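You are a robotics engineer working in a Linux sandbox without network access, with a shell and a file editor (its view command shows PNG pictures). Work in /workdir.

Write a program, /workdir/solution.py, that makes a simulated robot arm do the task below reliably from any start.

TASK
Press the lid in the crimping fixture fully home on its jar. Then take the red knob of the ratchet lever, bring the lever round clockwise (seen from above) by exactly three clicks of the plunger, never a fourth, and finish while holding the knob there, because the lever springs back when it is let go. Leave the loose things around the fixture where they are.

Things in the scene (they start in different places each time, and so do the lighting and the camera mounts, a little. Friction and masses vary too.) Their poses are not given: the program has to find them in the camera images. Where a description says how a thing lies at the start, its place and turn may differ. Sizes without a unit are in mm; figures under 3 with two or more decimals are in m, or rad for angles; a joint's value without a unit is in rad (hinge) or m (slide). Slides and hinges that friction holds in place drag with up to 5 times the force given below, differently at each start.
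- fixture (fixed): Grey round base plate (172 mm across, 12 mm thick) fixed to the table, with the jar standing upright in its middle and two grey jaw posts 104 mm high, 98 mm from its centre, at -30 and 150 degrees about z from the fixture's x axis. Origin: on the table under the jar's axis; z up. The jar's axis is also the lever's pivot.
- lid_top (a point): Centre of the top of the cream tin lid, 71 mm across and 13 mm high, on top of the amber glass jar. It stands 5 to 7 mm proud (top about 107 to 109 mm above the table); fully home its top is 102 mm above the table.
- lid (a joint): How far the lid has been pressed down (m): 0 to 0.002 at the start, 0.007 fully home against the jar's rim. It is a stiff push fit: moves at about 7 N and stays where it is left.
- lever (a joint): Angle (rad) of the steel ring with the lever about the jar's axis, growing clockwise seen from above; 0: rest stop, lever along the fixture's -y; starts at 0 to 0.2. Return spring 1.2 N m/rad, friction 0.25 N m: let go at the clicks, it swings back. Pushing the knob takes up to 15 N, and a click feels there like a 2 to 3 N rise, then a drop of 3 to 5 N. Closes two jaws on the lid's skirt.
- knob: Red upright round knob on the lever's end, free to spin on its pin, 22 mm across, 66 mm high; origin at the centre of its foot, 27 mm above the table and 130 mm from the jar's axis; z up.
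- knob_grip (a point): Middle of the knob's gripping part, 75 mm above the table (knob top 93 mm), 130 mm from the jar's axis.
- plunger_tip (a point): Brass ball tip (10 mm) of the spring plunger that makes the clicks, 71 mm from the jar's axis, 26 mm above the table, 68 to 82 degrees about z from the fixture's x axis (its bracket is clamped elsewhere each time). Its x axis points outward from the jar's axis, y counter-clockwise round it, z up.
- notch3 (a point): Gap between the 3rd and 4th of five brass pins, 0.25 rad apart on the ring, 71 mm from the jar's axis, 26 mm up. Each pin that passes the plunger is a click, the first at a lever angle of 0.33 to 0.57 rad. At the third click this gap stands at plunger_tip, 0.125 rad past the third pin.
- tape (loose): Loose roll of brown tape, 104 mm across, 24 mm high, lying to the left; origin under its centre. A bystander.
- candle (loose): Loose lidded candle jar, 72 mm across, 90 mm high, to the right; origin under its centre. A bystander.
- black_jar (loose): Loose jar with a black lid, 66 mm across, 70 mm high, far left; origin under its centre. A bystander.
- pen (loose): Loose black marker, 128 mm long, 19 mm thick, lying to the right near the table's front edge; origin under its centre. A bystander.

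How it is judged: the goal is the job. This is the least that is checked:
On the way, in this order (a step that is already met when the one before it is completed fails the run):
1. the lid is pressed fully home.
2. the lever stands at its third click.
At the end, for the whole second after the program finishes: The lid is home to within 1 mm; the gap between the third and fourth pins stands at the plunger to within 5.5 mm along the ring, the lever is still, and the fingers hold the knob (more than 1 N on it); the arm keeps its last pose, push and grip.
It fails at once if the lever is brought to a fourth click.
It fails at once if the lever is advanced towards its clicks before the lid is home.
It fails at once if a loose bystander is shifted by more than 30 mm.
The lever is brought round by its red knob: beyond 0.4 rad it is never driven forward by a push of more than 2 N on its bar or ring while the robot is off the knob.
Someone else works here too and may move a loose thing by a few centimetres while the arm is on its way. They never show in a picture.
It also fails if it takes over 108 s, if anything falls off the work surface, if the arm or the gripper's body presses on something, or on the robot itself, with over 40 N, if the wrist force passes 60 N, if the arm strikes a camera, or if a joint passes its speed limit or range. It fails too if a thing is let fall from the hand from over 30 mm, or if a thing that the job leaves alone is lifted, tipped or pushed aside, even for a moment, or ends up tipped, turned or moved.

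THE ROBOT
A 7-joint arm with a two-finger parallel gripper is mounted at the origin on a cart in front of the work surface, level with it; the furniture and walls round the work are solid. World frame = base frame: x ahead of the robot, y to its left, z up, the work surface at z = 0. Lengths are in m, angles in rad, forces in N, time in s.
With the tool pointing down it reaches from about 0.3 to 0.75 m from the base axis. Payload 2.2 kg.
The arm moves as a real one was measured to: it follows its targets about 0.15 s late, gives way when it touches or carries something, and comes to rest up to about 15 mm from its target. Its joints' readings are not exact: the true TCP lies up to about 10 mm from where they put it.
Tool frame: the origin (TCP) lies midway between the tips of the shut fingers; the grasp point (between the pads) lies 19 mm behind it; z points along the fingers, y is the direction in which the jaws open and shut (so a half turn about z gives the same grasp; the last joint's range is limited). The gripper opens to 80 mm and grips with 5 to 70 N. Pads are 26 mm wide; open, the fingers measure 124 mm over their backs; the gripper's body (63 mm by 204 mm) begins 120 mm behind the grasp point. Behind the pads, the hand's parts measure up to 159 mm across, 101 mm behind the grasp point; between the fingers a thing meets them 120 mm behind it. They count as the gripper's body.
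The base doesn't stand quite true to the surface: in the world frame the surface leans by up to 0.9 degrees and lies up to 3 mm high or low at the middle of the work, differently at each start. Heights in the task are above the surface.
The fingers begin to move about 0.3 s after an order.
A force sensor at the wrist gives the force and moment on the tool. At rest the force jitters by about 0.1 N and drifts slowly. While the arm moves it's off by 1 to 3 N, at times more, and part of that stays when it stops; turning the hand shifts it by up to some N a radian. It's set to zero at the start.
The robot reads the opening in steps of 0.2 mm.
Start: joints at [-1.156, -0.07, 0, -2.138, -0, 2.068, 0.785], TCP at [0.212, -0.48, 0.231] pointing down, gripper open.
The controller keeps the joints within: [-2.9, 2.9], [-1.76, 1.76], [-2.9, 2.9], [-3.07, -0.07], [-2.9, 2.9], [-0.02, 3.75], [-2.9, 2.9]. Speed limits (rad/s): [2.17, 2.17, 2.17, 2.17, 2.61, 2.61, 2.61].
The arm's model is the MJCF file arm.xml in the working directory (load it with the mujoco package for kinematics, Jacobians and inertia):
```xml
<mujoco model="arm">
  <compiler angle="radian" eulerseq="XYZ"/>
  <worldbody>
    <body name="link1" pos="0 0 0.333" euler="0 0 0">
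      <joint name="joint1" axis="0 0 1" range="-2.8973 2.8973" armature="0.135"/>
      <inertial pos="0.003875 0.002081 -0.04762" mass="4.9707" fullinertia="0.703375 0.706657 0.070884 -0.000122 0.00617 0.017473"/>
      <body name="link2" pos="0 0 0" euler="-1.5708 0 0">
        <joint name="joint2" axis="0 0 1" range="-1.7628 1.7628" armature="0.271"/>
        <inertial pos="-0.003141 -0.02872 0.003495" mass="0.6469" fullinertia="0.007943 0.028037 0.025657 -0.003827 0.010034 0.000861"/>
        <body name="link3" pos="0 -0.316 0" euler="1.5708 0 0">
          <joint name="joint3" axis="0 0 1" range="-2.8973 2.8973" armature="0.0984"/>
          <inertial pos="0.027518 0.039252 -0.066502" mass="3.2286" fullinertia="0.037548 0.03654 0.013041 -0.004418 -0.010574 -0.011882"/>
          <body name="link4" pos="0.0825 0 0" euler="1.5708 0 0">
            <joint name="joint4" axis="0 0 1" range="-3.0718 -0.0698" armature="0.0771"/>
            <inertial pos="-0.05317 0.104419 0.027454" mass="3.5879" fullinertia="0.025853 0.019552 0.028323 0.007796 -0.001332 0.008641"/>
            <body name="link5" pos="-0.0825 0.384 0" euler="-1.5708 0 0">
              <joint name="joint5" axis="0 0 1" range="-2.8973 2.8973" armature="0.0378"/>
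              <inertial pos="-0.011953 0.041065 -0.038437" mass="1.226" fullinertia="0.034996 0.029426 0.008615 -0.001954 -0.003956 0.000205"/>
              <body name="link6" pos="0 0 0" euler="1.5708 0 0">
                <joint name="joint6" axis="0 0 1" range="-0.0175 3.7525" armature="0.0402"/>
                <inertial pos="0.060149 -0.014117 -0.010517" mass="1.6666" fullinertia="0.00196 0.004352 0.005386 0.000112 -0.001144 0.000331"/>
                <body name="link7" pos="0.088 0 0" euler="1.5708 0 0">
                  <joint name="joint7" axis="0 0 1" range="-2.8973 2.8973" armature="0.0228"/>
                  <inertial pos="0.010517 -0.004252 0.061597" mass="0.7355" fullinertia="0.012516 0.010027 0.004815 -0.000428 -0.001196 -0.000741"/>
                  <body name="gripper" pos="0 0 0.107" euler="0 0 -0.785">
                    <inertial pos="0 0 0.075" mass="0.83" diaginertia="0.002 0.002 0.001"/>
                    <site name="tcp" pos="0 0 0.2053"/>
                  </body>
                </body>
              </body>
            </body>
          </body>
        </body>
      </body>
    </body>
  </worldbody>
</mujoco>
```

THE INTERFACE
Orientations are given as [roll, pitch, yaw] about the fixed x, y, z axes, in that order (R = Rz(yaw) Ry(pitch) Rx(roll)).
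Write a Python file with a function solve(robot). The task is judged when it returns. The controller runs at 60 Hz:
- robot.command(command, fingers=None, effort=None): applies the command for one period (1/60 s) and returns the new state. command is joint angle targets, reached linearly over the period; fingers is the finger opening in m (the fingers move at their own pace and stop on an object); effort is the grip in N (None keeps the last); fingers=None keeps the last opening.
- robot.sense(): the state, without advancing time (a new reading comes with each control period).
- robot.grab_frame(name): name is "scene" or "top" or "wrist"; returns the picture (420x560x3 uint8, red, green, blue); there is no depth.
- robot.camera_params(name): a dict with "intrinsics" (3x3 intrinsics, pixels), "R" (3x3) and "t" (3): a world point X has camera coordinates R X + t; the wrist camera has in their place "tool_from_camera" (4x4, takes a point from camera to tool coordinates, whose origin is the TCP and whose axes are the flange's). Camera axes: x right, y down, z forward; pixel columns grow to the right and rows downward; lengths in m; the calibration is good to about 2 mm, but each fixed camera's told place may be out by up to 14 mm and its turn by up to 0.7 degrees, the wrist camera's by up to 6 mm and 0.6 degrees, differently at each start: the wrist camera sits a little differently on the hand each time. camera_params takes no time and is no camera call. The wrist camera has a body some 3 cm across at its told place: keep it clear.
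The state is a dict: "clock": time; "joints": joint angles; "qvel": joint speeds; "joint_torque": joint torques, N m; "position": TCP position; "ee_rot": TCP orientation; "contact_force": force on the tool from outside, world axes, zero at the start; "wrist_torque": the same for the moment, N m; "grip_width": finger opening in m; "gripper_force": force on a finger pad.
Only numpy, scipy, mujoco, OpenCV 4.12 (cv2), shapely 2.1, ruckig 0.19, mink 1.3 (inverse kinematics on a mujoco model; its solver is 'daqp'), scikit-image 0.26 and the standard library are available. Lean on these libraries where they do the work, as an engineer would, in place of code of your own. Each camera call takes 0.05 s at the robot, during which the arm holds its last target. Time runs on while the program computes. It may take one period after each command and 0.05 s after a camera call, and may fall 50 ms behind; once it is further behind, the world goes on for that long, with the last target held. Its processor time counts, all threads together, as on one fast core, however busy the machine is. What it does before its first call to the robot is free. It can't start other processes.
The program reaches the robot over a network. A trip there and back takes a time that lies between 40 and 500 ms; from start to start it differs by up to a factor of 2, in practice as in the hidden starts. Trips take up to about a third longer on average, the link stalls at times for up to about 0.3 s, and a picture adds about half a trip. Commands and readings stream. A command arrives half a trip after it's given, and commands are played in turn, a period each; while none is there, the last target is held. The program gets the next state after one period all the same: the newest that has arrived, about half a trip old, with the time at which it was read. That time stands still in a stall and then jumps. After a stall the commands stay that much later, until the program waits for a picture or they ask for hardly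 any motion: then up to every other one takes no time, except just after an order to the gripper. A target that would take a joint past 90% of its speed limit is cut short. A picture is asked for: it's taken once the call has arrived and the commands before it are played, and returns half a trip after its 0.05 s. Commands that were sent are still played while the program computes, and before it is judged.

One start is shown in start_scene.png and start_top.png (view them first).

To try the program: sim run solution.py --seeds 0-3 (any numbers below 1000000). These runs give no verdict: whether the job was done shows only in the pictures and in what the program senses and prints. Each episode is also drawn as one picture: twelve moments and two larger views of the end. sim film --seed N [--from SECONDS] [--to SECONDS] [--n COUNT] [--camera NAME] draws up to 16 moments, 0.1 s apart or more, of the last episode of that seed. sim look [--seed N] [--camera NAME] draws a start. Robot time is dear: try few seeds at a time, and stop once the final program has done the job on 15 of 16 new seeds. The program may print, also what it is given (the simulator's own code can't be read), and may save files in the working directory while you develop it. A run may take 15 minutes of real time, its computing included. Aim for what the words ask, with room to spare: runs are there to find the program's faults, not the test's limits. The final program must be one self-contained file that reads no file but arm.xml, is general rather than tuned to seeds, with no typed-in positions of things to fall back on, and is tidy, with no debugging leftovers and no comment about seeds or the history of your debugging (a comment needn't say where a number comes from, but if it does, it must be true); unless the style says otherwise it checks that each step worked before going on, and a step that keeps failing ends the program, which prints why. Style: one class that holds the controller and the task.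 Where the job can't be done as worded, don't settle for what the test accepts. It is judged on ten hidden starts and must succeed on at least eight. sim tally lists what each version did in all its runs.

View /workdir/start_scene.png

View /workdir/start_top.png

```bash
cd /workdir; ls -la; sim --help; sim run --help; sim look --help; sim film --help; nproc; python --version
```

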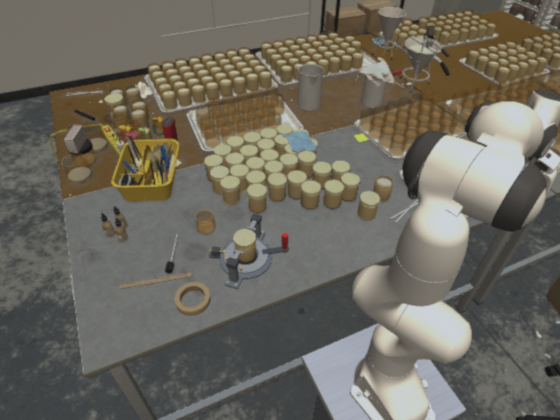

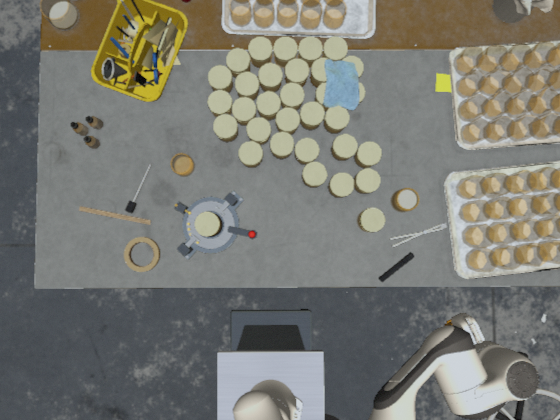

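```text
total 676
drwxr-xr-x  3 agent agent   4096 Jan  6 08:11 .
drwxr-xr-x 23 root  root    4096 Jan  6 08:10 ..
-rw-r--r--  1 agent agent   2540 Jan  1  1970 arm.xml
drwxr-xr-x  2 agent agent   4096 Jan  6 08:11 pics
-rw-r--r--  1 agent agent 320664 Jan  1  1970 start_scene.png
-rw-r--r--  1 agent agent 349599 Jan  1  1970 start_top.png
usage: sim [-h] {run,look,film,tally} ...

positional arguments:
  {run,look,film,tally}

options:
  -h, --help            show this help message and exit
usage: sim run [-h] [--seeds SEEDS] [--film] program

positional arguments:
  program

options:
  -h, --help     show this help message and exit
  --seeds SEEDS
  --film
usage: sim look [-h] [--seed SEED] [--camera CAMERA]

options:
  -h, --help       show this help message and exit
  --seed SEED
  --camera CAMERA
usage: sim film [-h] [--seed SEED] [--from START] [--to STOP] [--n N]
                [--camera CAMERA]

options:
  -h, --help       show this help message and exit
  --seed SEED
  --from START
  --to STOP
  --n N
  --camera CAMERA
4
Python 3.13.15
```

```bash
cd /workdir; for s in 0 1 2 3; do sim look --seed $s --camera top; done; sim look --seed 0 --camera wrist; ls pics; sim tally
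python -c "
import cv2
a=cv2.imread('start_top.png');b=cv2.imread('start_scene.png')
import numpy as np
A=cv2.resize(a[170:280,150:280],None,fx=6,fy=6,interpolation=cv2.INTER_CUBIC);B=cv2.resize(b[195:305,185:315],None,fx=6,fy=6,interpolation=cv2.INTER_CUBIC)
cv2.imwrite('/tmp/z.png',np.hstack([A,B]))"
```

View /tmp/z.png

```text
picture: /workdir/pics/look_1.png
picture: /workdir/pics/look_2.png
picture: /workdir/pics/look_3.png
picture: /workdir/pics/look_4.png
picture: /workdir/pics/look_5.png
look_1.png
look_2.png
look_3.png
look_4.png
look_5.png
no runs yet
```

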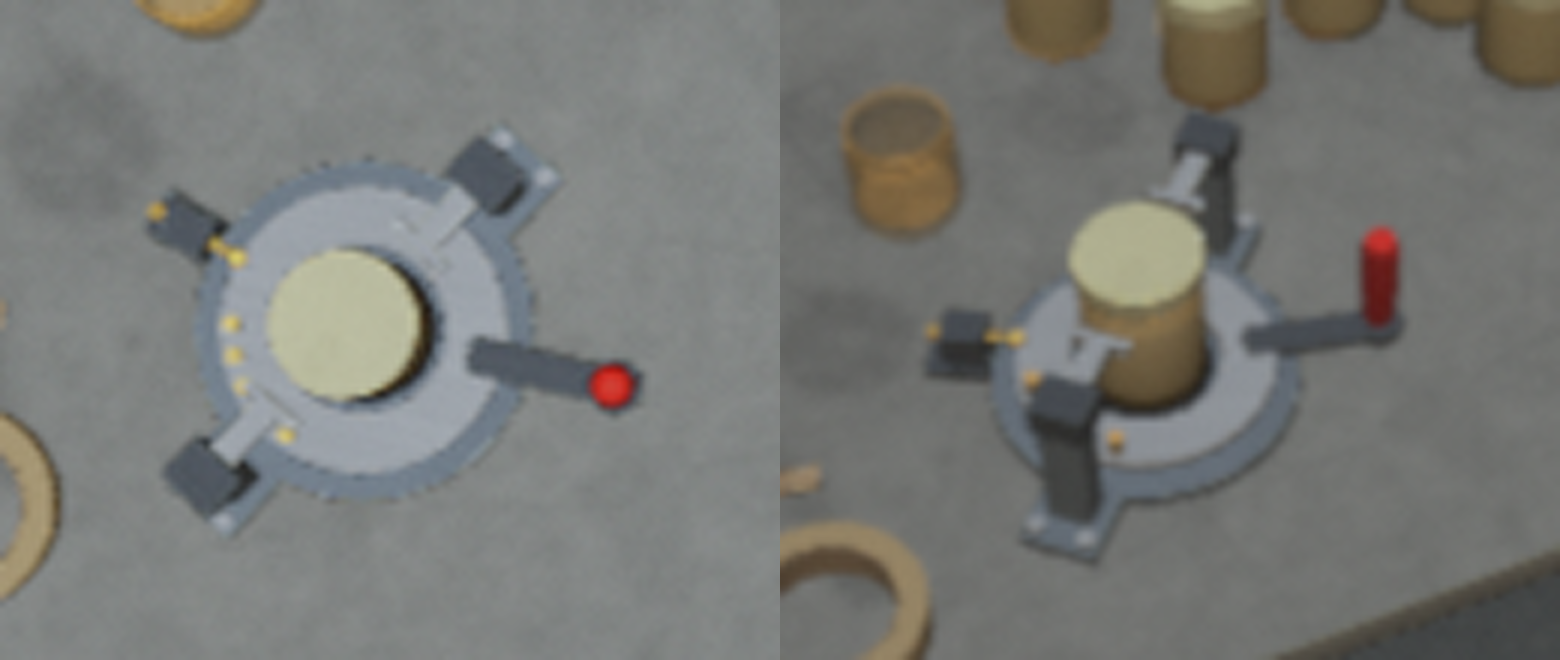

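```bash
cd /workdir; python -c "
import cv2,numpy as np
I=[cv2.imread(f'pics/look_{i}.png') for i in range(1,6)]
print([i.shape for i in I])
I=[cv2.resize(i,(560,420)) for i in I]
cv2.imwrite('/tmp/z.png',np.vstack([np.hstack(I[:3]),np.hstack(I[3:]+[I[0]*0])]))"
```

View /tmp/z.png

```text
[(420, 560, 3), (420, 560, 3), (420, 560, 3), (420, 560, 3), (420, 560, 3)]
```

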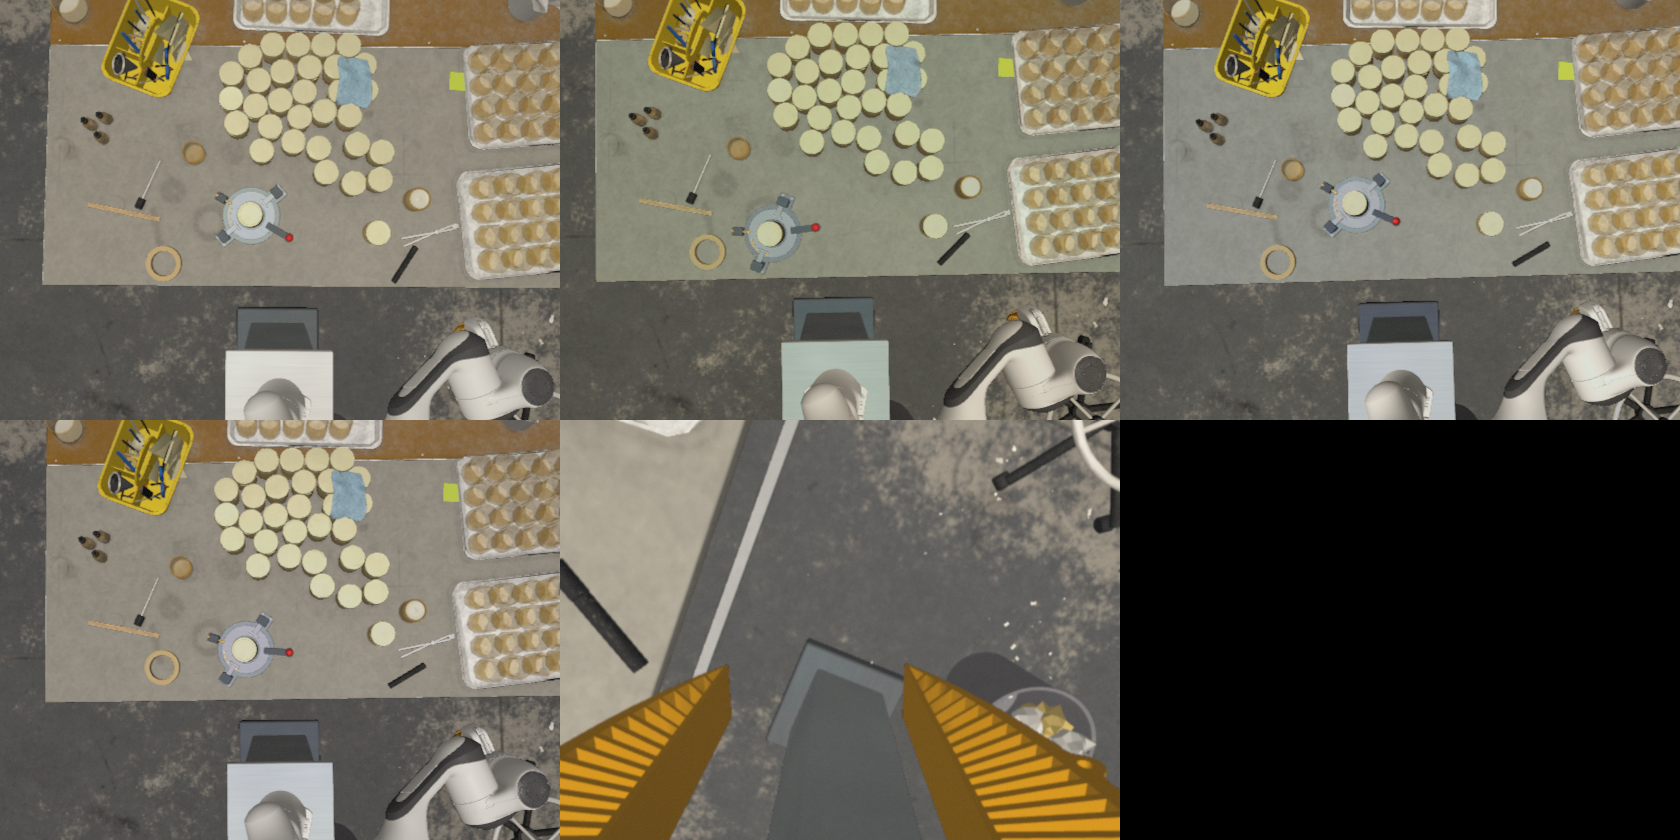

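```bash
cd /workdir; mkdir -p dev; cat > dev/p0.py <<'E'
import numpy as np, pickle, time
def solve(robot):
    np.set_printoptions(precision=4,suppress=True)
    s=robot.sense(); print(s)
    d={}
    for n in ("scene","top","wrist"):
        p=robot.camera_params(n); print(n,p)
        d[n]=(p,robot.grab_frame(n)); print(robot.sense()['clock'])
    pickle.dump(d,open('dev/p0.pkl','wb'))
    for i in range(10):
        s=robot.command(np.array(s['joints'])) ; print(s['clock'])
E
sim run dev/p0.py --seeds 0; ls pics dev
```

```text
seed 0: ran (2.55 s)
  peaks (forces smoothed over 0.04 s; joint_speed as a share of its limit): {'wrist_N': 0.2, 'joint_speed': 0.01}
  printed:
    {'clock': 0.0, 'joints': array([-1.156 , -0.0656,  0.    , -2.1375, -0.    ,  2.068 ,  0.785 ]), 'qvel': array([-0.0006, -0.0008, -0.0006, -0.0004,  0.0002,  0.0009,  0.    ]), 'joint_torque': array([ -0.0957, -28.7639,  -0.1462,  23.3238,   0.5592,   2.5339,
            -0.0673]), 'position': array([ 0.2115, -0.4803,  0.2289]), 'ee_rot': array([ 3.1416,  0.004 , -1.156 ]), 'contact_force': array([0., 0., 0.]), 'wrist_torque': array([-0.0026, -0.0017, -0.0039]), 'gripper_force': 0.0, 'grip_width': 0.080608}
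    scene {'intrinsics': array([[419.0729,   0.    , 285.9609],
           [  0.    , 419.0729, 208.2312],
           [  0.    ,   0.    ,   1.    ]]), 'R': array([[-0.4606, -0.8871, -0.0311],
           [-0.6276,  0.3502, -0.6953],
           [ 0.6277, -0.3007, -0.718 ]]), 't': array([0.2432, 0.4142, 1.1072])}
    0.225
    top {'intrinsics': array([[554.0088,   0.    , 273.956 ],
           [  0.    , 554.0088, 201.2458],
           [  0.    ,   0.    ,   1.    ]]), 'R': array([[-0.003 , -1.    , -0.0077],
           [-0.9984,  0.0034, -0.056 ],
           [ 0.056 ,  0.0075, -0.9984]]), 't': array([0.0209, 0.5987, 1.6438])}
    0.55
    wrist {'intrinsics': array([[422.7032,   0.    , 275.416 ],
           [  0.    , 422.7032, 207.7777],
           [  0.    ,   0.    ,   1.    ]]), 'tool_from_camera': array([[-0.0013, -0.9692, -0.2464,  0.0736],
           [ 1.    , -0.0009, -0.0016,  0.0103],
           [ 0.0013, -0.2464,  0.9692, -0.1852],
           [ 0.    ,  0.    ,  0.    ,  1.    ]])}
    0.9
    0.9167
    0.9417
    0.9583
    0.975
    0.9917
    0.9917
    1.0083
    1.025
    1.0417
    1.05
seed 0 drawn, picture: /workdir/pics/film_1_0.png
1 run
dev:
p0.pkl
p0.py

pics:
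film_1_0.png
look_1.png
look_2.png
look_3.png
look_4.png
look_5.png
```

```bash
cd /workdir; cat > dev/base.py <<'E'
import numpy as np, pickle, cv2, mujoco, mink
from ruckig import InputParameter, Ruckig, Trajectory
from scipy.spatial.transform import Rotation
DT=1/60
def down(yaw): return Rotation.from_euler('xyz',[np.pi,0,yaw]).as_matrix()
class B:
    def __init__(s,robot):
        s.m=mujoco.MjModel.from_xml_path('arm.xml'); s.cfg=mink.Configuration(s.m)
        s.ft=mink.FrameTask('tcp','site',1.0,1.0,lm_damping=1e-6); s.pt=mink.PostureTask(s.m,cost=[0,0,0.02,0,0,0,0]); s.pt.set_target(np.zeros(7))
        s.lim=[mink.ConfigurationLimit(s.m)]
        s.r=robot; s.st=robot.sense(); s.q=np.array(s.st['joints']); s.log=[]; s.fr=[]; s.tag=''
        s.p=np.array(s.st['position']); s.yaw=s.st['ee_rot'][2]
    def ik(s,p,yaw,n=3):
        s.cfg.update(s.q); s.ft.set_target(mink.SE3.from_rotation_and_translation(mink.SO3.from_matrix(down(yaw)),p))
        for _ in range(n): s.cfg.integrate_inplace(mink.solve_ik(s.cfg,[s.ft,s.pt],1.0,'daqp',damping=1e-6,limits=s.lim),1.0)
        return s.cfg.q.copy()
    def step(s,p=None,yaw=None,**k):
        if p is not None:
            s.p=np.array(p); s.yaw=s.yaw if yaw is None else yaw; s.q=s.ik(s.p,s.yaw,2)
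        s.st=s.r.command(s.q,**k); s.log.append(dict(s.st,tp=s.p.copy(),tyaw=s.yaw,tq=s.q.copy(),tag=s.tag))
    def wait(s,t,**k):
        for _ in range(int(t*60)): s.step(**k)
    def move(s,p,yaw=None,T=2):
        p0,y0=s.p.copy(),s.yaw; yaw=y0 if yaw is None else yaw; n=int(T*60)
        for i in range(1,n+1):
            u=i/n; u=u**3*(10-15*u+6*u*u); s.step(p0+u*(np.array(p)-p0),y0+u*(yaw-y0))
    def grab(s,n):
        im=s.r.grab_frame(n); s.step(); s.fr.append(dict(name=n,im=im,st=dict(s.st),par=s.r.camera_params(n),tag=s.tag)); return im
    def save(s,f): pickle.dump((s.log,s.fr),open(f,'wb'))
def hit(par,uv,z):
    R,t,K=par['R'],par['t'],par['intrinsics']; c=-R.T@t; d=R.T@np.linalg.solve(K,[uv[0],uv[1],1]); return c+d*(z-c[2])/d[2]
def coarse(im,par):
    f=im.astype(float); r,g,b=f.transpose(2,0,1)
    n,l,st,c=cv2.connectedComponentsWithStats(((r>1.8*g)&(r>1.8*b)&(r>80)).astype(np.uint8))
    K=[hit(par,c[i],.085) for i in range(1,n) if 20<st[i,4]<150]
    n,l,st,c=cv2.connectedComponentsWithStats(cv2.morphologyEx(((g>1.1*b)&(g>0.93*r)&(g>150)).astype(np.uint8),cv2.MORPH_OPEN,np.ones((5,5))))
    L=[hit(par,c[i],.108) for i in range(1,n) if 350<st[i,4]<700]
    return min(((k,l) for k in K for l in L),key=lambda a:abs(np.linalg.norm((a[0]-a[1])[:2])-.13))
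E
cat dev/base.py > dev/p1.py; cat >> dev/p1.py <<'E'
def solve(robot):
    np.set_printoptions(precision=4,suppress=True)
    b=B(robot)
    im=b.grab('top'); b.grab('scene'); k,l=coarse(im,robot.camera_params('top')); print(k,l)
    b.move([0.3,-0.4,0.32],T=1.2)
    b.tag='look'; b.move([l[0]-0.06,l[1],0.24],0,T=3); b.wait(1); b.grab('wrist'); b.grab('scene')
    b.wait(1.5,fingers=0,effort=40); b.grab('wrist')
    b.tag='above'; b.move([l[0],l[1],0.135],0,T=2); b.wait(1); b.grab('wrist'); b.grab('scene')
    print(b.p,b.st['position'])
    b.tag='press'; f0=b.st['contact_force'].copy()
    for i in range(900):
        b.step(b.p-[0,0,0.008/60])
        if b.st['contact_force'][2]-f0[2]>38: break
    b.wait(1); b.grab('wrist'); b.grab('scene')
    b.tag='up'; b.move([l[0],l[1],0.16],T=2)
    a=np.arctan2(*(k-l)[1::-1]); yaw=a+np.pi
    b.tag='knob'; b.move([k[0],k[1],0.16],yaw,T=3); b.wait(1.5,fingers=0.08); b.grab('wrist')
    b.move([k[0],k[1],0.115],T=1); b.wait(1); b.grab('wrist');b.grab('scene');b.grab('top')
    b.save('dev/p1.pkl')
E
sim run dev/p1.py --seeds 0
```

```text
seed 0: ran (33.59 s, 0.06 s of it while the program computed)
  peaks (forces smoothed over 0.04 s; joint_speed as a share of its limit): {'wrist_N': 42.31, 'joint_speed': 0.35}
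  printed:
    [ 0.4916 -0.0243  0.085 ] [0.5585 0.0883 0.108 ]
    [0.5585 0.0883 0.135 ] [0.5514 0.0897 0.1332]
seed 0 drawn, picture: /workdir/pics/film_2_0.png
1 run
```

```bash
cd /workdir; python -c "import matplotlib; print(matplotlib.__version__)"; cat > dev/util.py <<'E'
import cv2,numpy as np,pickle
def sheet(ims,cols=3,f='/tmp/z.png'):
    ims=[i[...,::-1] for i in ims]
    while len(ims)%cols: ims.append(ims[0]*0)
    cv2.imwrite(f,np.vstack([np.hstack(ims[i:i+cols]) for i in range(0,len(ims),cols)]))
def plot(series,f='/tmp/p.png',W=1500,H=330):
    out=[]
    for title,x,ys in series:
        im=np.full((H,W,3),255,np.uint8); ys=[np.array(y) for y in ys]; x=np.array(x)
        lo,hi=min(y.min() for y in ys),max(y.max() for y in ys)+1e-9
        X=lambda v:70+(v-x.min())/(np.ptp(x)+1e-9)*(W-90); Y=lambda v:H-25-(v-lo)/(hi-lo)*(H-45)
        for v in np.linspace(lo,hi,7): cv2.line(im,(70,int(Y(v))),(W,int(Y(v))),(225,)*3); cv2.putText(im,'%.4g'%v,(2,int(Y(v))),0,.42,(0,0,0))
        for v in np.linspace(x.min(),x.max(),15): cv2.line(im,(int(X(v)),0),(int(X(v)),H-25),(225,)*3); cv2.putText(im,'%.4g'%v,(int(X(v))-15,H-8),0,.42,(0,0,0))
        for y,c in zip(ys,[(0,0,220),(0,150,0),(220,0,0),(0,0,0),(200,0,200)]): cv2.polylines(im,[np.c_[X(x),Y(y)].astype(np.int32)],False,c,1,cv2.LINE_AA)
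        cv2.putText(im,title,(80,14),0,.5,(0,0,0)); out.append(im)
    cv2.imwrite(f,np.vstack(out))
E
cd dev; python -c "
from util import *
log,fr=pickle.load(open('p1.pkl','rb'))
sheet([f['im'] for f in fr[2:]],3)
L=[l for l in log if l['tag'] in('press','up')]
t=[l['clock'] for l in L];P=np.array([l['position'] for l in L]);T=np.array([l['tp'] for l in L]);F=np.array([l['contact_force'] for l in L])
A=log;ta=[l['clock'] for l in A]
plot([('z',t,[P[:,2],T[:,2]]),('F',t,F.T),('xy err',t,(P-T).T[:2]),('err all',ta,np.array([l['position']-l['tp'] for l in A]).T.clip(-.02,.02)),('Fall',ta,np.array([l['contact_force'] for l in A]).T.clip(-5,5))])
"
```

View /tmp/z.png

View /tmp/p.png

```text
Traceback (most recent call last):
  File "<string>", line 1, in <module>
    import matplotlib; print(matplotlib.__version__)
    ^^^^^^^^^^^^^^^^^
ModuleNotFoundError: No module named 'matplotlib'
```

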